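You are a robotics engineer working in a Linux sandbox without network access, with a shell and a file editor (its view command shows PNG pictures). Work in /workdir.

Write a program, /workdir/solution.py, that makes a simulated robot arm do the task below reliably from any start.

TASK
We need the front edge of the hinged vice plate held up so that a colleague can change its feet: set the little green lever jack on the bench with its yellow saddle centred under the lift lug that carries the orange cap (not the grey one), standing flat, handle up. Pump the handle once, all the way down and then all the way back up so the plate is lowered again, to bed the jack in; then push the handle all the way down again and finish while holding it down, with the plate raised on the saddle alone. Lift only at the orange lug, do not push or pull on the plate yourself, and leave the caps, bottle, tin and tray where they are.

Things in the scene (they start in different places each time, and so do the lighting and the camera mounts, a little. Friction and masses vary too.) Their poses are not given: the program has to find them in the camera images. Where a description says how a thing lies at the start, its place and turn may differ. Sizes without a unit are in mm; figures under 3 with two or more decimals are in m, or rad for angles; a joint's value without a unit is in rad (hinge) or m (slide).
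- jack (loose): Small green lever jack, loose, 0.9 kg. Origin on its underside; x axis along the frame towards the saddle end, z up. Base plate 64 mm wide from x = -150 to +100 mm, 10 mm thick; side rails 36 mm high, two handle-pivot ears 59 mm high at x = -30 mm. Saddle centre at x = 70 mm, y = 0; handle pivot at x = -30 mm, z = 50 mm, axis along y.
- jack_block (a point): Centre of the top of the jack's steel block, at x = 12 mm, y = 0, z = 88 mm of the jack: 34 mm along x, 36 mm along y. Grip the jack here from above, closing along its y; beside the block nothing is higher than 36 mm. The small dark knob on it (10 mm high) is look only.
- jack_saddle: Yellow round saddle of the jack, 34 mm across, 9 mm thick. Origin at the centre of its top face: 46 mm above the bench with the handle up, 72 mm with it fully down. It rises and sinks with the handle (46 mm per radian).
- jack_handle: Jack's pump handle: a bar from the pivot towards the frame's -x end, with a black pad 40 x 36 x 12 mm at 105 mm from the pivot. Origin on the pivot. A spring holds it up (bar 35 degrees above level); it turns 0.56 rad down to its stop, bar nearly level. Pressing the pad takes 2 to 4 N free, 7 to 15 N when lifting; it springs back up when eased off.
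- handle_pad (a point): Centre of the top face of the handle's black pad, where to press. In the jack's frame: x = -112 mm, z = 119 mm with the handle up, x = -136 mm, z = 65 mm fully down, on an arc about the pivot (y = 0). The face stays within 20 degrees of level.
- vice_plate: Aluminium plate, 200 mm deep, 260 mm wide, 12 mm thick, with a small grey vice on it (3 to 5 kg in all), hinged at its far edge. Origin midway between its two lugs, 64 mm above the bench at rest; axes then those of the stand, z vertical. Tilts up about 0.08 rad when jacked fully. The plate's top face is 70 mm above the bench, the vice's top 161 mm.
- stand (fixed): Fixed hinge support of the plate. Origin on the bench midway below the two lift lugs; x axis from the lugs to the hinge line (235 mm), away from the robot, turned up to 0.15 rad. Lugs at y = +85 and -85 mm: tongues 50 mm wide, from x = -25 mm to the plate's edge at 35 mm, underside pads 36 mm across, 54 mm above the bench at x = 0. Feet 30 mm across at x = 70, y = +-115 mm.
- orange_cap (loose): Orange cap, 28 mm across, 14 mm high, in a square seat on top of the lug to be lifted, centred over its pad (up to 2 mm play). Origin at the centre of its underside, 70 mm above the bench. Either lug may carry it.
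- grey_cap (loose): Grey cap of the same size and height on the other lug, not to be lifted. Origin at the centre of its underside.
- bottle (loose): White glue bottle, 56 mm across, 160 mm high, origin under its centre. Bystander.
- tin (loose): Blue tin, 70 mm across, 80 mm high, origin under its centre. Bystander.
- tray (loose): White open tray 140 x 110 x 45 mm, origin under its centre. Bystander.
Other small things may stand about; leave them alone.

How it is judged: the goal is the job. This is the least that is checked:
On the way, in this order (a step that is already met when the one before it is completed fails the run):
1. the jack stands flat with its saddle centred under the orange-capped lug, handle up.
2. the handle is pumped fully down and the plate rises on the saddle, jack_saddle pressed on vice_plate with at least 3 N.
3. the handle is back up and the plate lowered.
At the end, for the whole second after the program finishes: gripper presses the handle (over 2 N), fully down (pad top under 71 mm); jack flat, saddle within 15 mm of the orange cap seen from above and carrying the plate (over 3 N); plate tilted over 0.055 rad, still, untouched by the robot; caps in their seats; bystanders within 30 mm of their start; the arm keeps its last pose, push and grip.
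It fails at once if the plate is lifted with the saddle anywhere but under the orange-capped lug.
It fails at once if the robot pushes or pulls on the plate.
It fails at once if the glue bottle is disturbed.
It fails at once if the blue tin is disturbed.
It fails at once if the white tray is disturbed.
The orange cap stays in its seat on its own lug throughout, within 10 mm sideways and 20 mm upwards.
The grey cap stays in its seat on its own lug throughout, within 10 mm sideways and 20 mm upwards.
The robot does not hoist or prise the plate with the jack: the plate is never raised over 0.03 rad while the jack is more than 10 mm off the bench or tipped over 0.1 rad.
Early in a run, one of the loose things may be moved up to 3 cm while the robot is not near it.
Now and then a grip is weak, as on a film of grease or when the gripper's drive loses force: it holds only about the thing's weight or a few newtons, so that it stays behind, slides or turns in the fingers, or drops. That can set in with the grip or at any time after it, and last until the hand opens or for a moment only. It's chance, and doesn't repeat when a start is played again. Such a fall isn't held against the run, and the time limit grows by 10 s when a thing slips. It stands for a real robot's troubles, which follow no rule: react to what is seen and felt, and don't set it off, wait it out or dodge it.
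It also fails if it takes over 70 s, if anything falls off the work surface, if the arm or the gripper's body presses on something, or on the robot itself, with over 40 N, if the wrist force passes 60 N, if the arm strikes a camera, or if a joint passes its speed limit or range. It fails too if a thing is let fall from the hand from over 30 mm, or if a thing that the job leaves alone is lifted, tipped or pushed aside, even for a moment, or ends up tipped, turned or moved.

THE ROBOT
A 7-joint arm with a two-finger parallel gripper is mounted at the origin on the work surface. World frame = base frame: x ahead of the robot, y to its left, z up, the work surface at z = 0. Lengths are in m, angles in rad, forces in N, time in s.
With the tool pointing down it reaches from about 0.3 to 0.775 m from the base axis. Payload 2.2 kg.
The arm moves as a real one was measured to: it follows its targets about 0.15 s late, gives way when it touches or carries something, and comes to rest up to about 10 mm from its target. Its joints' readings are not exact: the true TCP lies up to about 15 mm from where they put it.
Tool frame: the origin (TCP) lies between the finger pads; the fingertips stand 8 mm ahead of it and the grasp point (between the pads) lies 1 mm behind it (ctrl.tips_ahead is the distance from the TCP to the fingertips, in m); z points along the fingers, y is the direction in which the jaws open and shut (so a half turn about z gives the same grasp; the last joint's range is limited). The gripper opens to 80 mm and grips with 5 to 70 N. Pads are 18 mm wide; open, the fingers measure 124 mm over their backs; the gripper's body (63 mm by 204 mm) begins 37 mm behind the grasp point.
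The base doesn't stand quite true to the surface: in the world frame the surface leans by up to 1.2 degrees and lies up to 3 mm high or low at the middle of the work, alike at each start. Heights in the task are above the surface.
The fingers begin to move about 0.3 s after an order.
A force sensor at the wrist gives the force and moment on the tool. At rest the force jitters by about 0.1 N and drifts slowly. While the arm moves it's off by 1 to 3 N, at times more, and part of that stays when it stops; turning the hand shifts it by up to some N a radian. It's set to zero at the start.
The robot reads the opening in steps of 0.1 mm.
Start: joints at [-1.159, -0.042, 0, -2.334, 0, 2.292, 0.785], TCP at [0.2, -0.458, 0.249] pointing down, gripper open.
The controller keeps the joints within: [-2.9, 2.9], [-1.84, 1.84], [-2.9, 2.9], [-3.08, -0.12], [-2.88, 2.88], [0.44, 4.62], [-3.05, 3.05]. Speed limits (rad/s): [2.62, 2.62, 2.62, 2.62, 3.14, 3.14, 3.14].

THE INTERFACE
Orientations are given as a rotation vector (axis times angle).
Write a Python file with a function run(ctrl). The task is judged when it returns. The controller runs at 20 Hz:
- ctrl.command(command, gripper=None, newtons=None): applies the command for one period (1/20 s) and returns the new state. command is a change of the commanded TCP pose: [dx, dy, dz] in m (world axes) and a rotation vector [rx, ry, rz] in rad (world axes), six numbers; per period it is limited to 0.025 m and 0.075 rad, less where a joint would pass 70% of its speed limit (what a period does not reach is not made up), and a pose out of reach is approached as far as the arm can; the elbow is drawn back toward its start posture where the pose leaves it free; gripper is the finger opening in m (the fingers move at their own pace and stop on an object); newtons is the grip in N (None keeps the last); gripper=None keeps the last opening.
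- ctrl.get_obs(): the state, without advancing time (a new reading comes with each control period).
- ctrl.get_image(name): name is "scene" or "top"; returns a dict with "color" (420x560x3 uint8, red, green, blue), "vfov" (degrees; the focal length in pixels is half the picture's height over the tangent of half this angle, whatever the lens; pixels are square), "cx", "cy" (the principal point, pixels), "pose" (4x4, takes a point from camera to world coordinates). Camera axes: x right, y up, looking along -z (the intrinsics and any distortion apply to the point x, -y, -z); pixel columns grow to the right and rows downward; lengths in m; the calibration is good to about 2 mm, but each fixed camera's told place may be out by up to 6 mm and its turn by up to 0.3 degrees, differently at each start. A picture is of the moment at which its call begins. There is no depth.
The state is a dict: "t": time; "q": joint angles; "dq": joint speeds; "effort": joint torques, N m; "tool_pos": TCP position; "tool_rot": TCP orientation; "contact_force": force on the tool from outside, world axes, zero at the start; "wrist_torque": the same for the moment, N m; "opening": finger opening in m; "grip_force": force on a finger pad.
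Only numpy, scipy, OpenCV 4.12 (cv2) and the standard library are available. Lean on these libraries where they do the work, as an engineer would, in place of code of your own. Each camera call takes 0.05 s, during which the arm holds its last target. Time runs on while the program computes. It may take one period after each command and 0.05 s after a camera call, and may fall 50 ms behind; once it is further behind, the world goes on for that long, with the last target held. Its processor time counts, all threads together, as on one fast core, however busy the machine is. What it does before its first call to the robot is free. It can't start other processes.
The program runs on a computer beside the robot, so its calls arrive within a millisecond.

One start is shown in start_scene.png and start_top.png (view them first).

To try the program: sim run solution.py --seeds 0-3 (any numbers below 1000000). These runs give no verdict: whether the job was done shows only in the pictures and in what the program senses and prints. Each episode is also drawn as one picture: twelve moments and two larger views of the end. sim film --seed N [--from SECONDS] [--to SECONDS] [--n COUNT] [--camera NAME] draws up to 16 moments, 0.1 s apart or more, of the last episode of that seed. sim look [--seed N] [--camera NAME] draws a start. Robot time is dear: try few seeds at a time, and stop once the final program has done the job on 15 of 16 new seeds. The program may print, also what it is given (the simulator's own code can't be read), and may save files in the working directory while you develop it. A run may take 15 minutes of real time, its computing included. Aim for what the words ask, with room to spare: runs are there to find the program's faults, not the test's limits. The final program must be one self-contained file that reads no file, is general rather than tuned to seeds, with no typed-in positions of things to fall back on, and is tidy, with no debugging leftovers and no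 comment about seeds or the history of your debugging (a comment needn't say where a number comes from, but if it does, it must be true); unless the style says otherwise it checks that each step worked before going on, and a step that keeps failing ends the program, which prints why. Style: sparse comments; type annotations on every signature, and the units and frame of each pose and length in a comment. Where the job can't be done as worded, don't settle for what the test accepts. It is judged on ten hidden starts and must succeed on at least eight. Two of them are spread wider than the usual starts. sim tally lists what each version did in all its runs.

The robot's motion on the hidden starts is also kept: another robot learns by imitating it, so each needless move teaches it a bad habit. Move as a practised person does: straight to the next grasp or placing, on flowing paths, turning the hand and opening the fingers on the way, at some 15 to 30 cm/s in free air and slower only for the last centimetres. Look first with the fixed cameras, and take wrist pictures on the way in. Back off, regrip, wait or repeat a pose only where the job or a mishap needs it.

View /workdir/start_scene.png

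View /workdir/start_top.png

```bash
cd /workdir; ls -la; sim --help; sim run --help; sim look --help; sim film --help; nproc; python3 -c "import cv2,scipy,numpy;print(cv2.__version__,scipy.__version__,numpy.__version__)"
```

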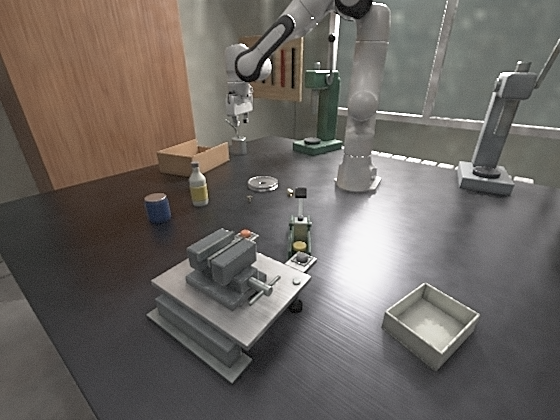

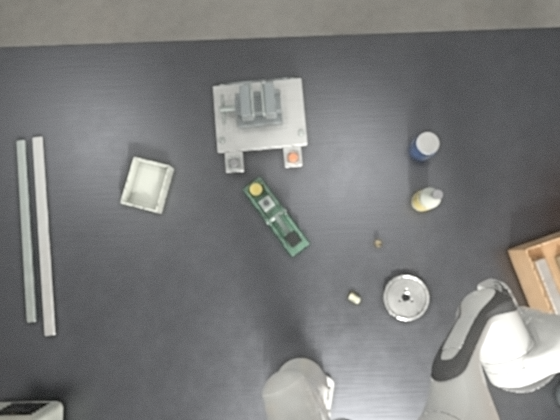

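```text
total 656
drwxr-xr-x  3 agent agent   4096 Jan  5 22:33 .
drwxr-xr-x 23 root  root    4096 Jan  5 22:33 ..
drwxr-xr-x  2 agent agent   4096 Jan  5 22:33 pics
-rw-r--r--  1 agent agent 359985 Jan  1  1970 start_scene.png
-rw-r--r--  1 agent agent 298002 Jan  1  1970 start_top.png
usage: sim [-h] {run,look,film,tally} ...

positional arguments:
  {run,look,film,tally}

options:
  -h, --help            show this help message and exit
usage: sim run [-h] [--seeds SEEDS] [--film] program

positional arguments:
  program

options:
  -h, --help     show this help message and exit
  --seeds SEEDS
  --film
usage: sim look [-h] [--seed SEED] [--camera CAMERA]

options:
  -h, --help       show this help message and exit
  --seed SEED
  --camera CAMERA
usage: sim film [-h] [--seed SEED] [--from START] [--to STOP] [--n N]
                [--camera CAMERA]

options:
  -h, --help       show this help message and exit
  --seed SEED
  --from START
  --to STOP
  --n N
  --camera CAMERA
4
4.12.0 1.16.1 2.3.5
```

```bash
cd /workdir; mkdir -p data; cat > grab.py <<'E'
import numpy as np, pickle, time, os
def run(ctrl):
    o=ctrl.get_obs(); print(o, ctrl.tips_ahead, [a for a in dir(ctrl) if not a.startswith('_')])
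    d={n:[ctrl.get_image(n) for _ in range(3)] for n in ('top','scene')}
    for n in d:
        print(n,{k:v for k,v in d[n][0].items() if k!='color'})
    i=len([f for f in os.listdir('/workdir/data') if f.startswith('g')])
    pickle.dump(d,open('/workdir/data/g%d_%d.pkl'%(i,time.time()*1000%100000),'wb'))
E
time sim run grab.py --seeds 0-1; ls data pics; sim look --seed 2 --camera top; sim tally
```

```text
seed 0: ran (1.6 s)
  peaks (forces smoothed over 0.04 s; joint_speed as a share of its limit): {'wrist_N': 0.06, 'joint_speed': 0.0}
  printed:
    {'t': 0.0, 'q': array([-1.15910890e+00, -4.23301961e-02,  2.12509574e-04, -2.33626511e+00,
           -4.37391446e-09,  2.29235249e+00,  7.85417495e-01]), 'dq': array([-0.00130014, -0.00064315, -0.00090877, -0.00068725,  0.00065501,
            0.00207573,  0.00024269]), 'effort': array([ -0.38095344, -27.32369085,  -0.41772041,  20.91171456,
             0.46384637,   2.35191716,   0.05042215]), 'tool_pos': array([ 0.19985862, -0.45745765,  0.24861352]), 'tool_rot': array([-2.62803745e+00,  1.71977414e+00,  2.08709621e-03]), 'contact_force': array([0., 0., 0.]), 'wrist_torque': array([-0.00266473, -0.00172365, -0.00400818]), 'grip_force': 0.0, 'opening': 0.08054599999999999} 0.008 ['MotionError', 'command', 'get_image', 'get_obs', 'tips_ahead']
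    top {'vfov': 52.893105153155275, 'cx': 286.902319529876, 'cy': 205.97010485402836, 'pose': array([[-0.00742894,  0.99045652, -0.13762521,  0.36151187],
           [-0.99993514, -0.00616984,  0.00957306,  0.01517383],
           [ 0.00863258,  0.1376874 ,  0.99043811,  1.22798212],
           [ 0.        ,  0.        ,  0.        ,  1.        ]])}
    scene {'vfov': 74.0, 'cx': 284.1212502388408, 'cy': 207.8611304386226, 'pose': array([[-0.63837271, -0.38524958,  0.66638055,  1.02767075],
           [ 0.76968526, -0.3104298 ,  0.5578691 ,  0.45583148],
           [-0.00805445,  0.8690317 ,  0.49469084,  0.47655348],
           [ 0.        ,  0.        ,  0.        ,  1.        ]])}
seed 1: ran (1.6 s)
  peaks (forces smoothed over 0.04 s; joint_speed as a share of its limit): {'wrist_N': 0.06, 'joint_speed': 0.0}
  printed:
    {'t': 0.0, 'q': array([-1.15909769e+00, -4.23199261e-02,  1.96881308e-04, -2.33627626e+00,
            3.16128520e-06,  2.29238213e+00,  7.85395345e-01]), 'dq': array([-0.00110365, -0.00014415,  0.00165477,  0.00047515,  0.00082368,
            0.00105581,  0.00062764]), 'effort': array([ -0.37960869, -27.31368463,  -0.41291005,  20.92362585,
             0.47275979,   2.35576025,   0.05026548]), 'tool_pos': array([ 0.1998573 , -0.4574592 ,  0.24860619]), 'tool_rot': array([-2.62805254e+00,  1.71975464e+00,  2.07366990e-03]), 'contact_force': array([0., 0., 0.]), 'wrist_torque': array([ 0.00395531, -0.00904958,  0.00267741]), 'grip_force': 0.0, 'opening': 0.08054599999999999} 0.008 ['MotionError', 'command', 'get_image', 'get_obs', 'tips_ahead']
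    top {'vfov': 52.893105153155275, 'cx': 286.902319529876, 'cy': 205.97010485402836, 'pose': array([[-0.02038941,  0.98910713, -0.14577845,  0.34273362],
           [-0.99978301, -0.01954905,  0.00719504,  0.02557448],
           [ 0.00426684,  0.14589352,  0.9892911 ,  1.24929216],
           [ 0.        ,  0.        ,  0.        ,  1.        ]])}
    scene {'vfov': 74.0, 'cx': 284.1212502388408, 'cy': 207.8611304386226, 'pose': array([[-0.60822241, -0.37881544,  0.69754166,  1.03152676],
           [ 0.79370869, -0.27962574,  0.54021843,  0.43191081],
           [-0.00959248,  0.88221783,  0.47074375,  0.43996272],
           [ 0.        ,  0.        ,  0.        ,  1.        ]])}
2 run
data:
g0_27002.pkl
g1_27402.pkl

pics:
picture: /workdir/pics/look_1.png
version 1, grab.py: 2 runs, on seeds 0-1; peak wrist force 0 N, highest fall 0 mm, largest shift of a thing to be left alone 0 mm
The program as it stands hasn't run.

real	0m5.337s
user	0m0.040s
sys	0m0.012s
```

```bash
cd /workdir; cat > v.py <<'E'
import pickle,glob,cv2,numpy as np
for i,f in enumerate(sorted(glob.glob('data/g*.pkl'))):
    d=pickle.load(open(f,'rb'))
    a=np.mean([x['color'] for x in d['top']],0).astype(np.uint8)[...,::-1]
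    b=np.mean([x['color'] for x in d['scene']],0).astype(np.uint8)[...,::-1]
    print(np.std(d['top'][0]['color'].astype(float)-d['top'][1]['color'])/1.41,np.std(d['scene'][0]['color'].astype(float)-d['scene'][1]['color'])/1.41)
    cv2.imwrite(f'pics/g{i}.png',cv2.resize(np.hstack([a,b]),None,fx=1.75,fy=1.75,interpolation=cv2.INTER_CUBIC))
a=cv2.imread('start_top.png')[70:270,190:330];b=cv2.imread('start_scene.png')[175:375,140:340]
cv2.imwrite('pics/z.png',cv2.resize(np.hstack([a,b]),None,fx=5.5,fy=5.5,interpolation=cv2.INTER_CUBIC))
E
python3 v.py
```

View /workdir/pics/z.png

View /workdir/pics/g1.png

View /workdir/pics/look_1.png

```text
2.2616419045143874 3.132080851872996
2.3736375708815842 3.028745646543297
```

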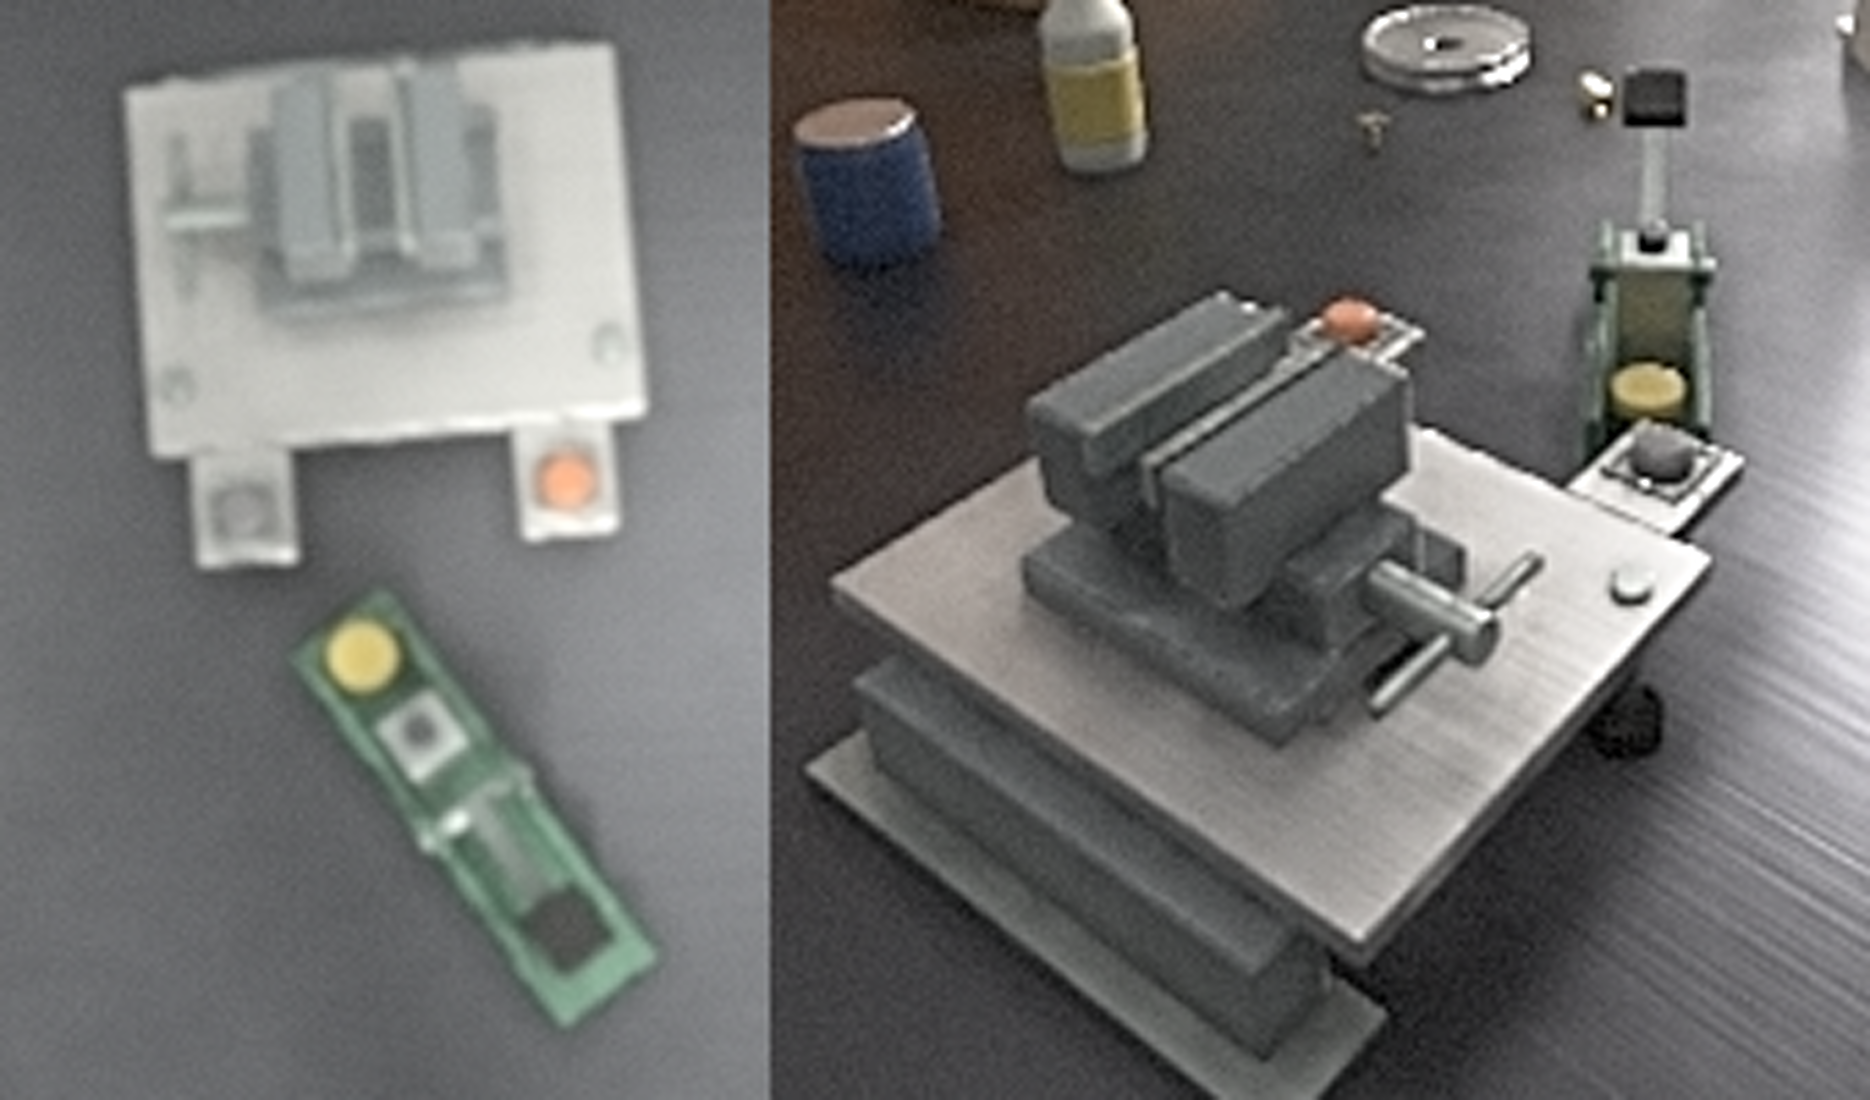

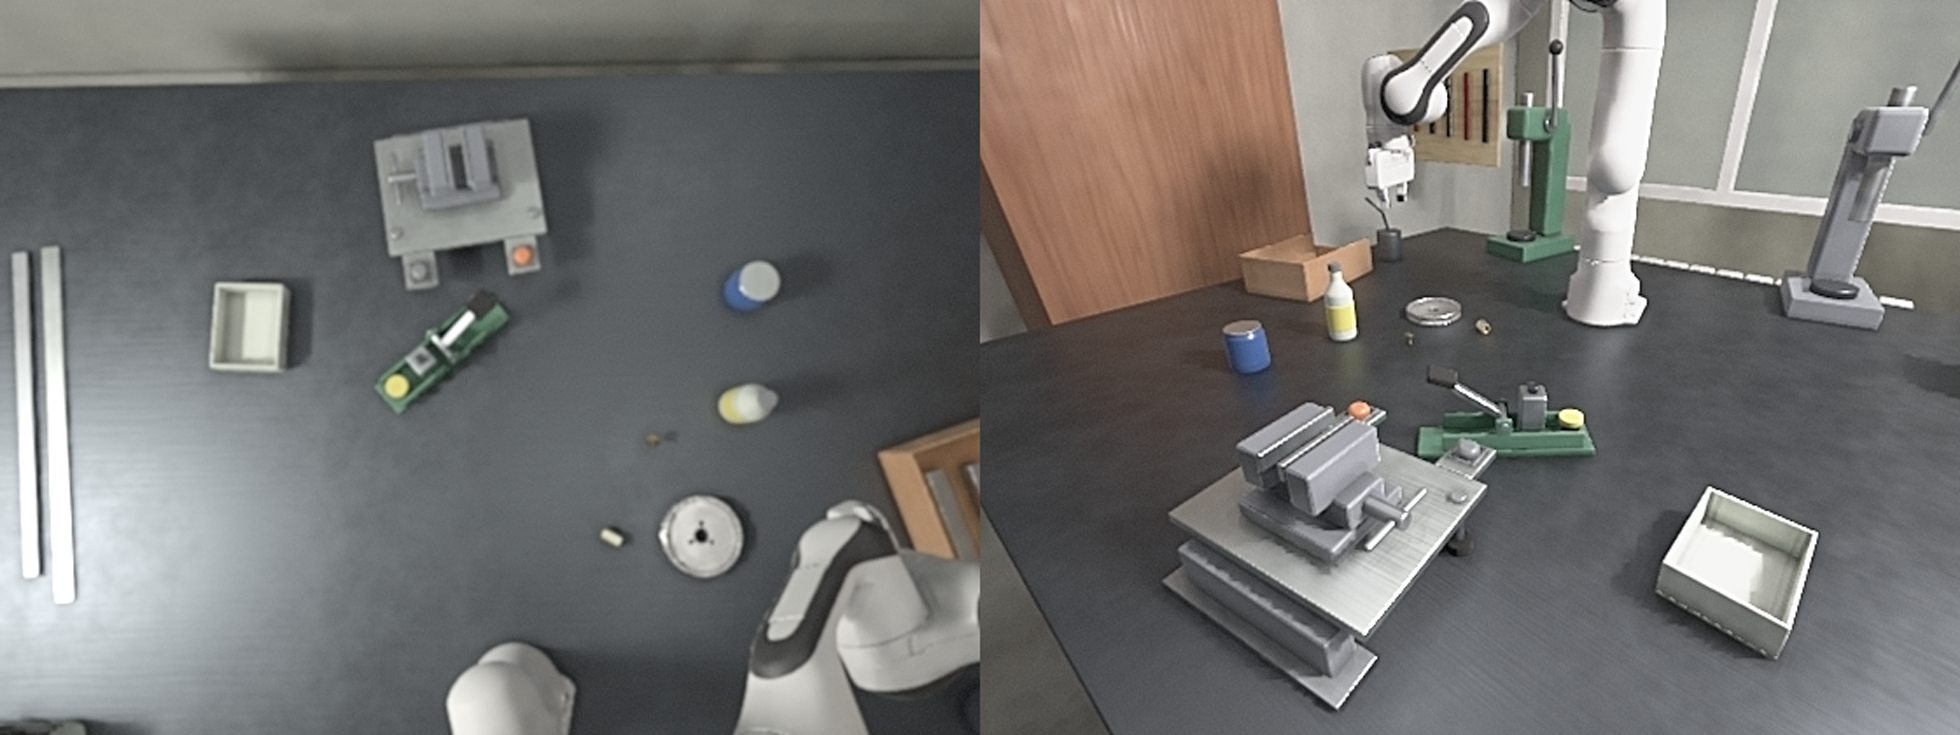

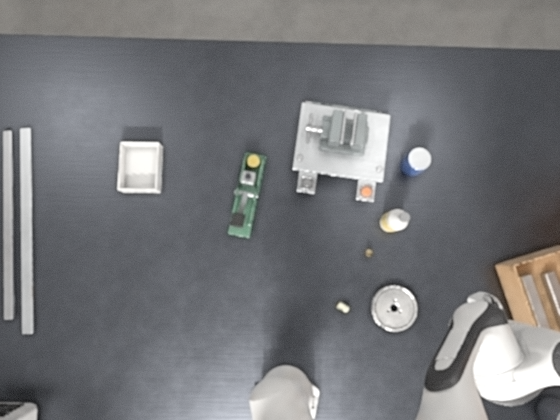

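```bash
cd /workdir; mkdir -p looks; for s in $(seq 0 47); do for c in top scene; do p=$(sim look --seed $s --camera $c | sed 's/picture: //'); mv $p looks/${c}_$s.png; done; done; ls looks | wc -l; python3 -c "
import cv2,numpy as np
print(cv2.imread('looks/top_0.png').shape)
for k in range(2):
  ims=[cv2.putText(cv2.imread(f'looks/top_{s}.png')[40:370,100:480].copy(),str(s),(5,20),0,.7,(0,0,255),2) for s in range(24*k,24*k+24)]
  cv2.imwrite(f'pics/m{k}.png',np.vstack([np.hstack(ims[i:i+6]) for i in range(0,24,6)]))
ims=[cv2.putText(cv2.imread(f'looks/scene_{s}.png')[120:420,40:500].copy(),str(s),(5,20),0,.7,(0,0,255),2) for s in range(20)]
cv2.imwrite(f'pics/m2.png',np.vstack([np.hstack(ims[i:i+4]) for i in range(0,20,4)]))
"; sim tally
```

View /workdir/pics/m0.png

View /workdir/pics/m1.png

View /workdir/pics/m2.png

```text
96
(420, 560, 3)
version 1, grab.py: 2 runs, on seeds 0-1; peak wrist force 0 N, highest fall 0 mm, largest shift of a thing to be left alone 0 mm
The program as it stands hasn't run.
```

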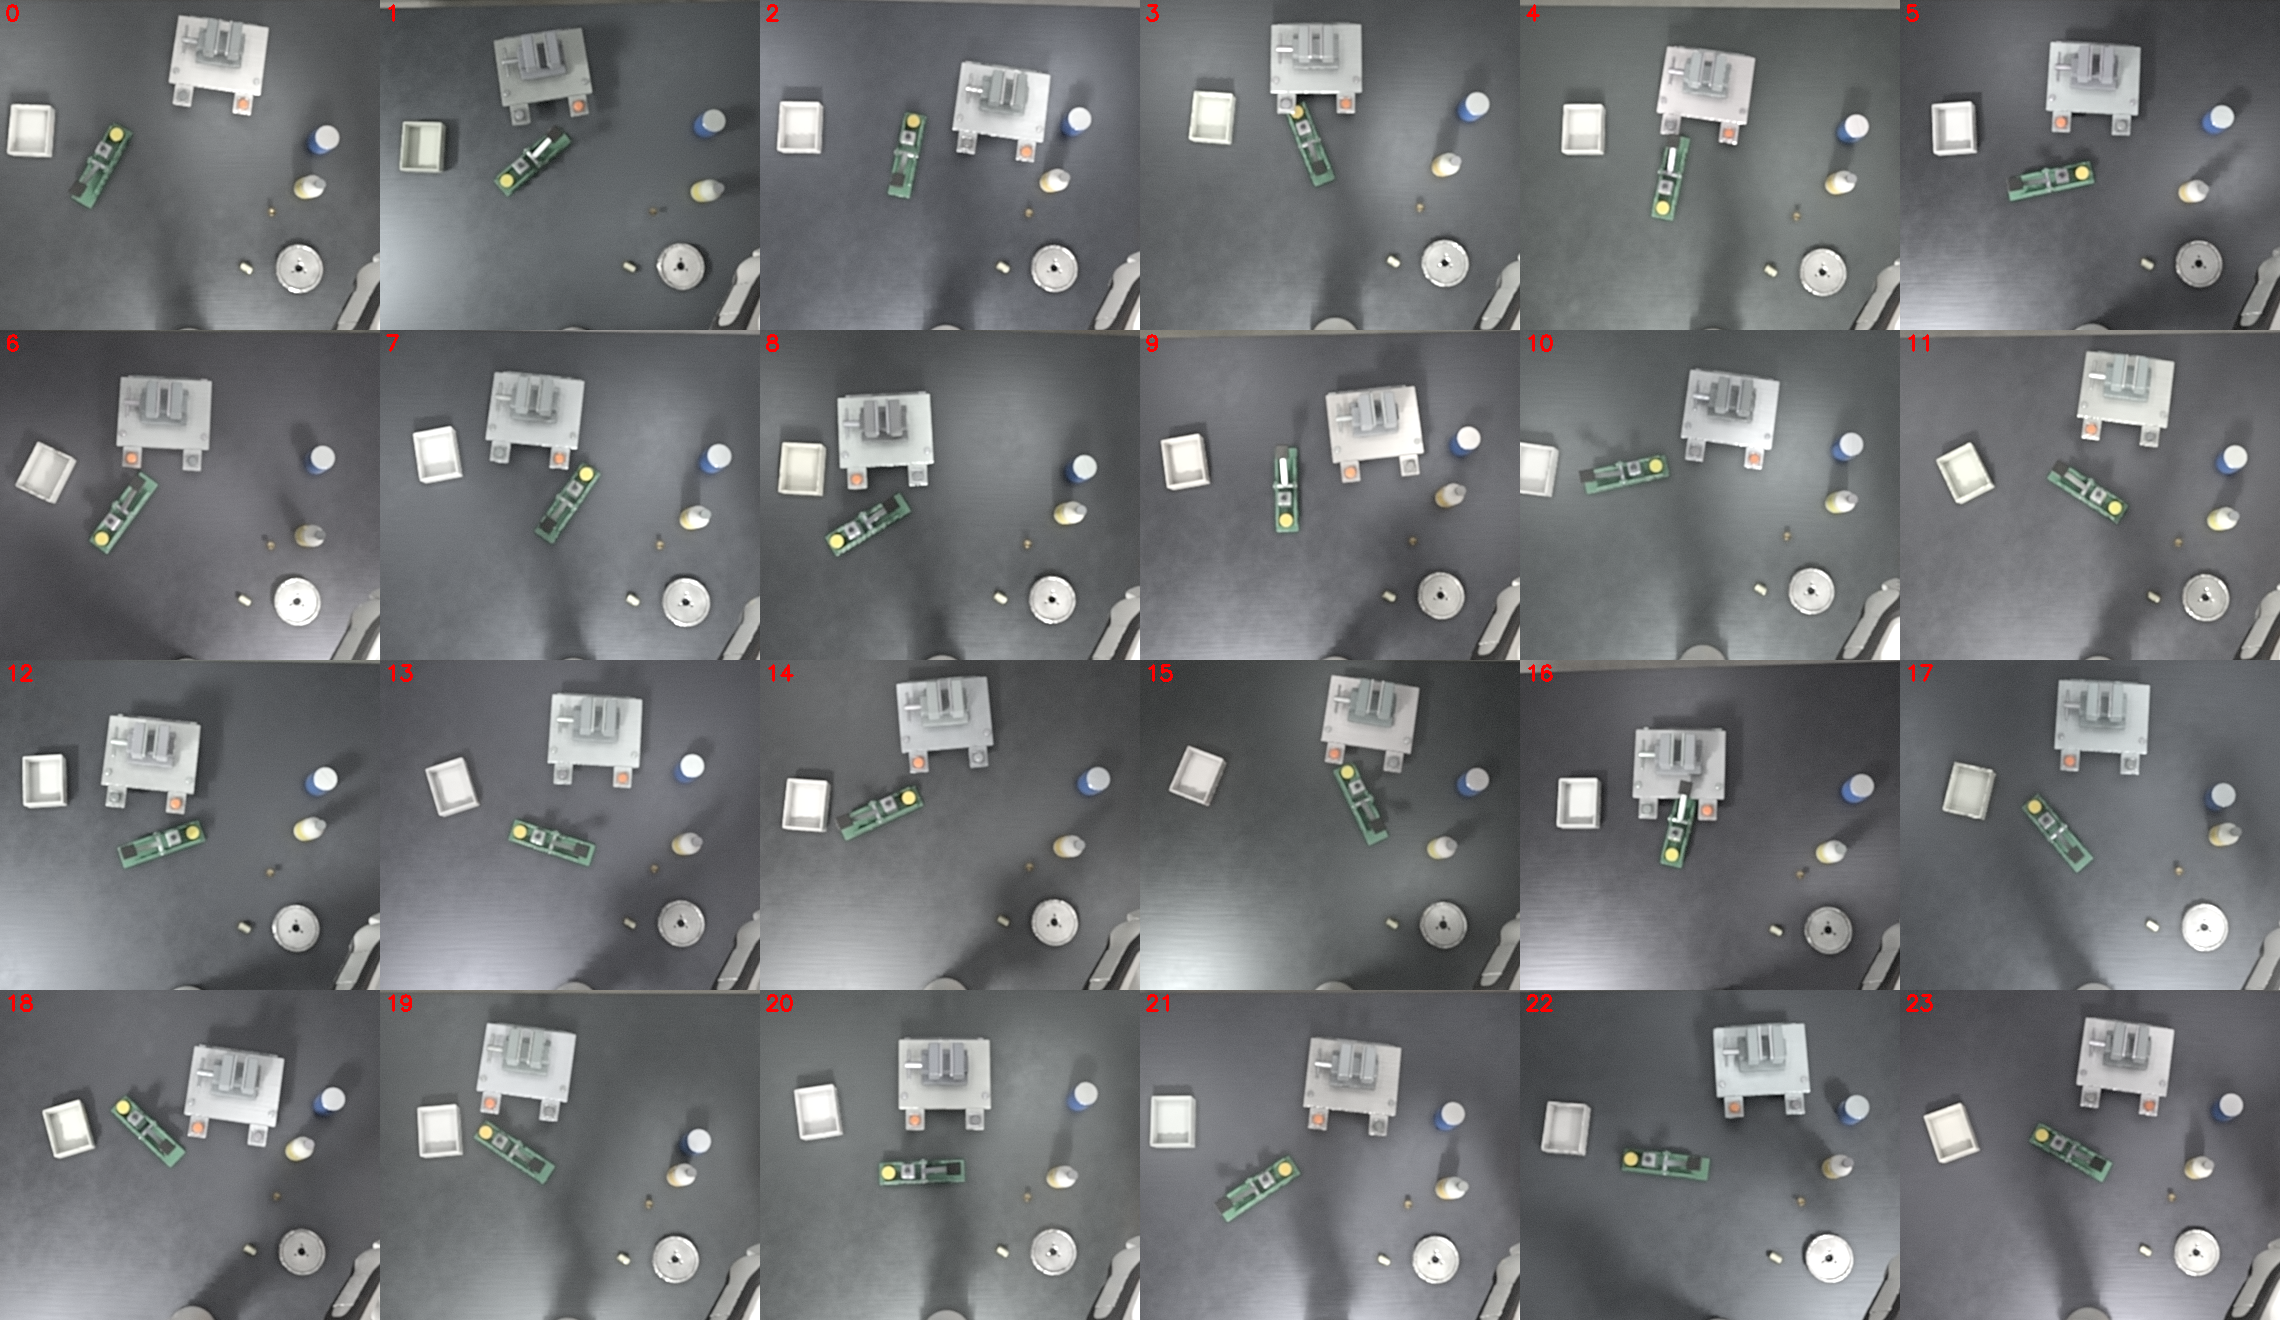

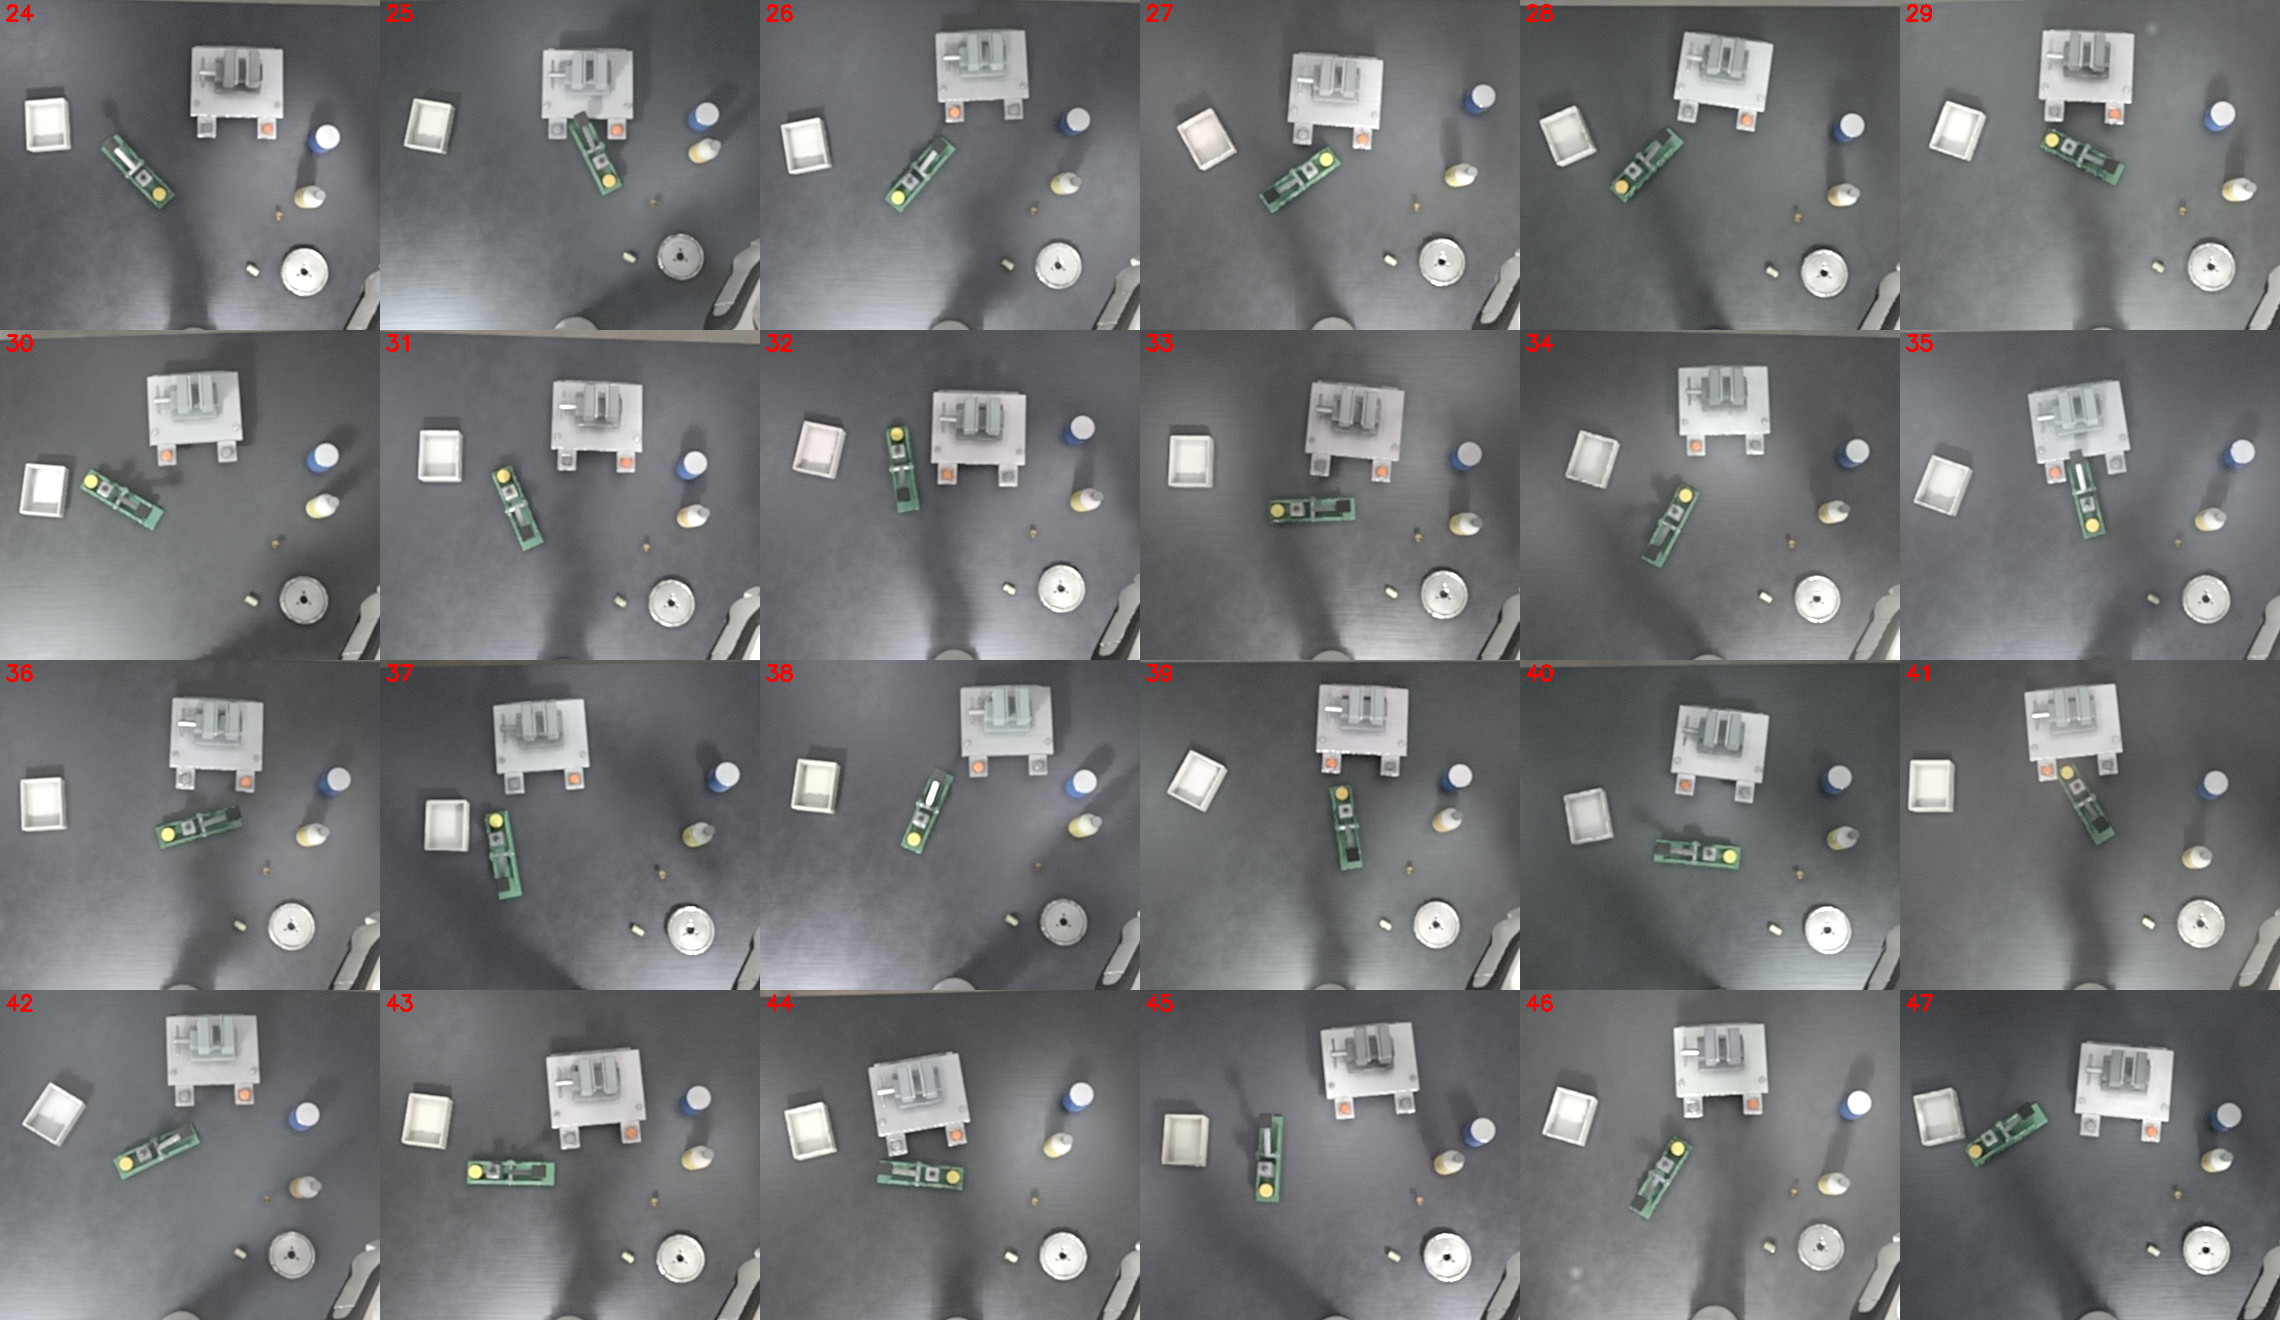

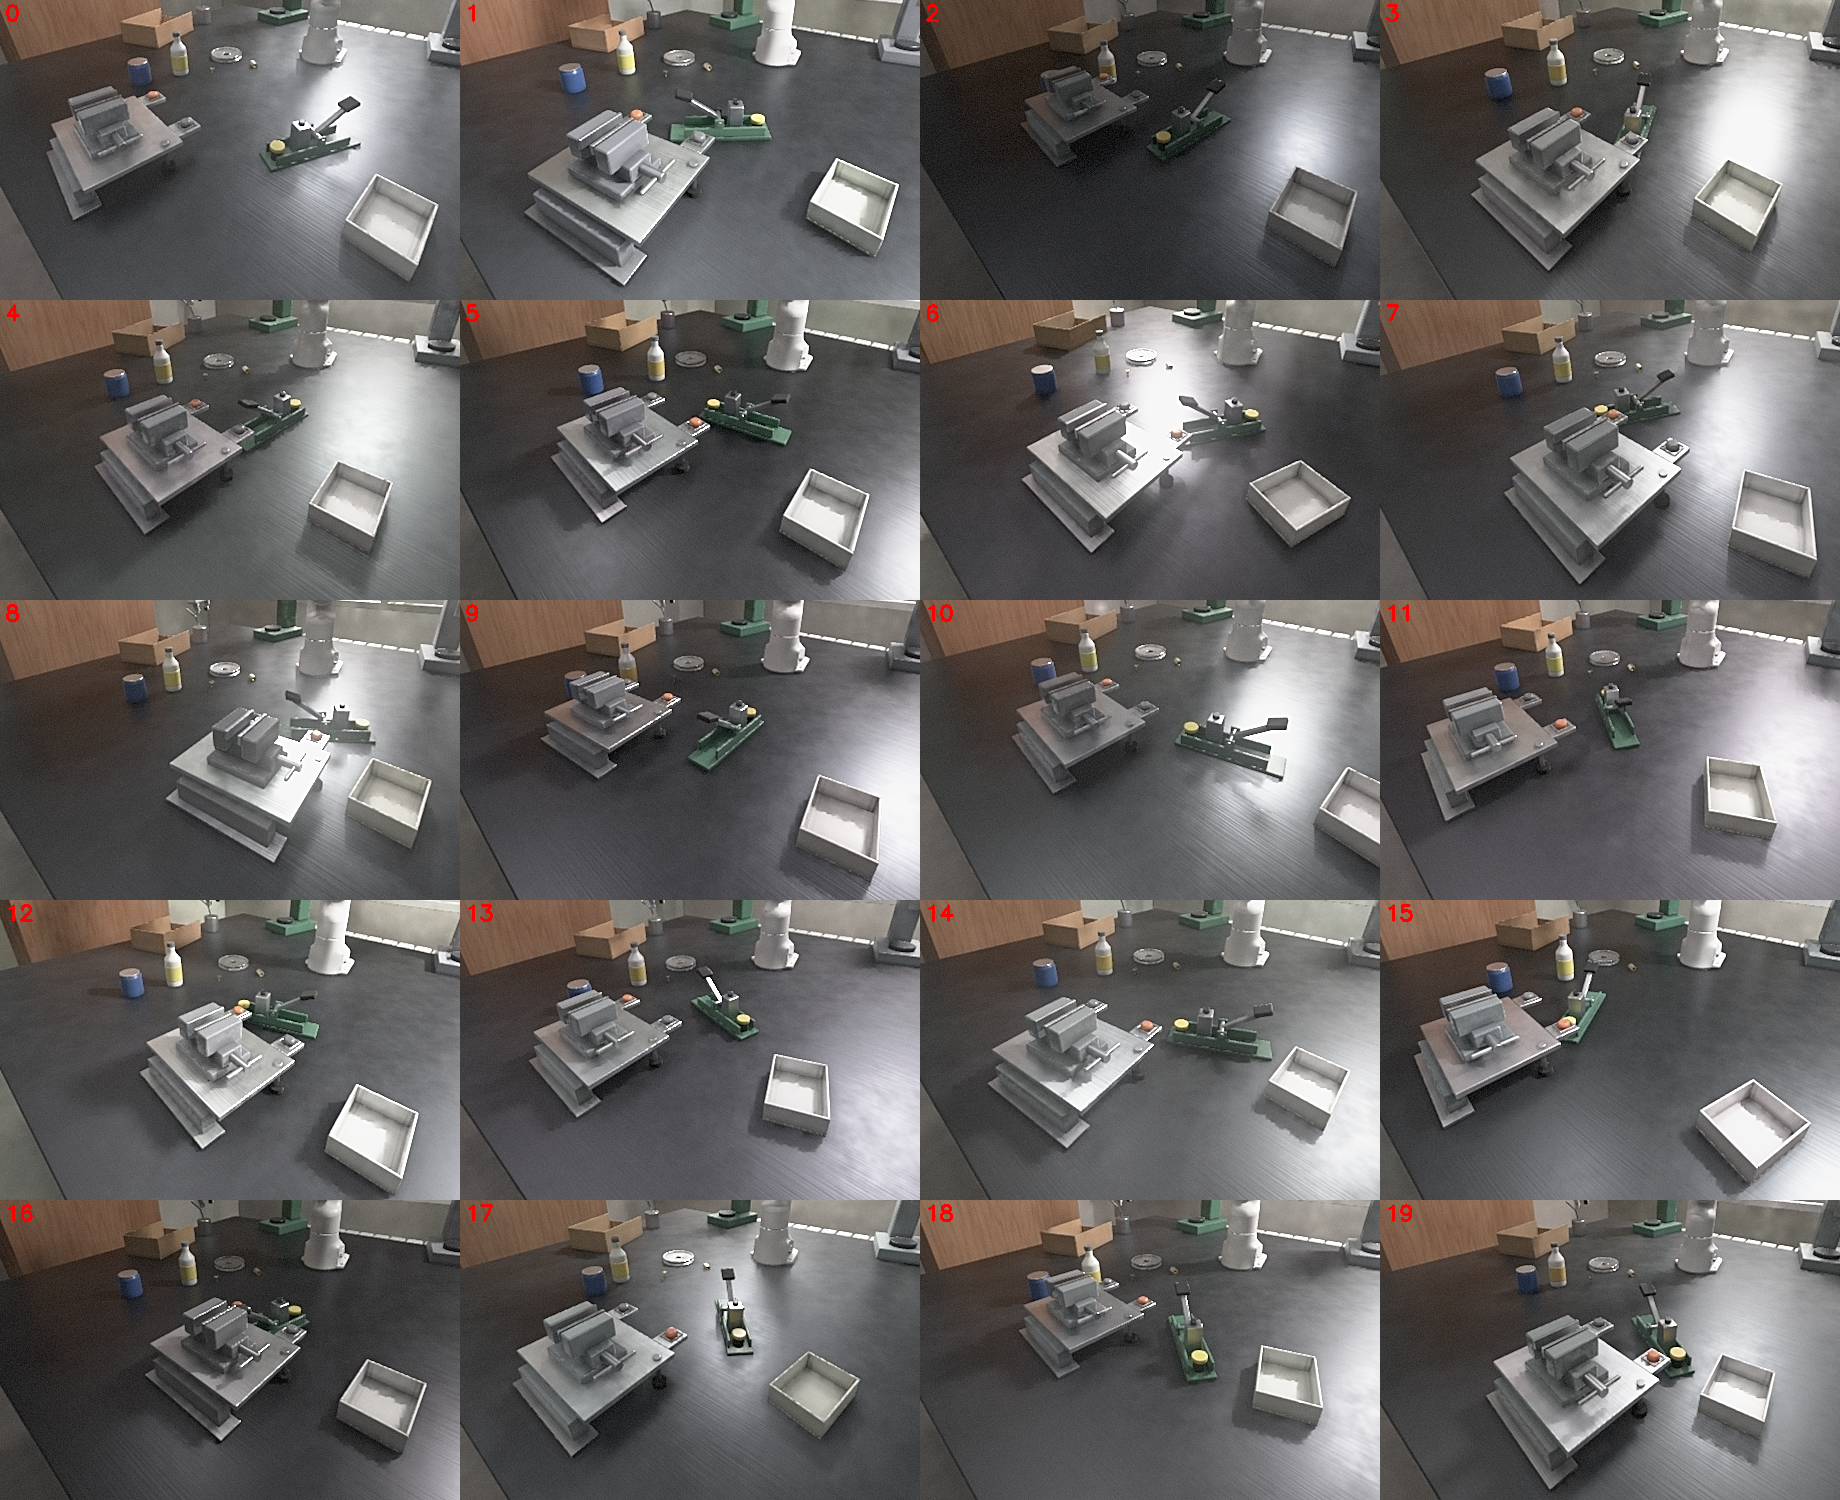

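```bash
cd /workdir; python3 -c "
import cv2,numpy as np
c={0:(350,255),10:(352,262),14:(340,252),1:(302,242),18:(315,255),9:(308,255)}
ims=[]
for s,(u,v) in c.items():
  a=cv2.imread(f'looks/scene_{s}.png')[v-50:v+50,u-65:u+65]
  a=(255*(a/255.)**0.7).astype(np.uint8)
  ims.append(cv2.resize(a,None,fx=5.2,fy=5.2,interpolation=cv2.INTER_CUBIC))
cv2.imwrite('pics/z.png',np.vstack([np.hstack(ims[:3]),np.hstack(ims[3:])]))
# straightness of the bench edge
for s in (0,2,5):
  g=cv2.imread(f'looks/top_{s}.png',0).astype(float); g=cv2.blur(g,(15,1))
  d=-(g[2:70]-g[:68]); xs=np.arange(10,550,20); ys=[]
  for x in xs:
    i=d[15:65,x].argmax()+15; a,b,cc=d[i-1:i+2,x]; ys.append(i+1+.5*(a-cc)/(a-2*b+cc))
  print(np.round(ys-np.polyval(np.polyfit(xs,ys,1),xs),1))
"; sim look --seed 0 --camera foo; sim look --seed 0
```

View /workdir/pics/z.png

```text
[ 0.3 -0.  -0.1 -0.2 -0.2 -0.2 -0.2 -0.   0.1  0.1  0.1  0.1  0.1  0.1
  0.2  0.1  0.1  0.   0.   0.1 -0.  -0.1 -0.3  0.  -0.  -0.  -0.1]
[ 0.1 -0.3  0.  -0.3 -0.1 -0.1  0.   0.2  0.1  0.3  0.1  0.2  0.1  0.
  0.2 -0.1  0.  -0.1 -0.  -0.3 -0.  -0.2 -0.1  0.1 -0.   0.1  0.1]
[ 0.2  0.1  0.   0.1  0.  -0.1 -0.   0.  -0.1 -0.2 -0.2 -0.1 -0.1 -0.
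  0.1 -0.3  0.1  0.2  0.1  0.  -0.1  0.  -0.  -0.   0.1  0.   0.1]
picture: /workdir/pics/look_99.png
refused: cameras: scene, top
```

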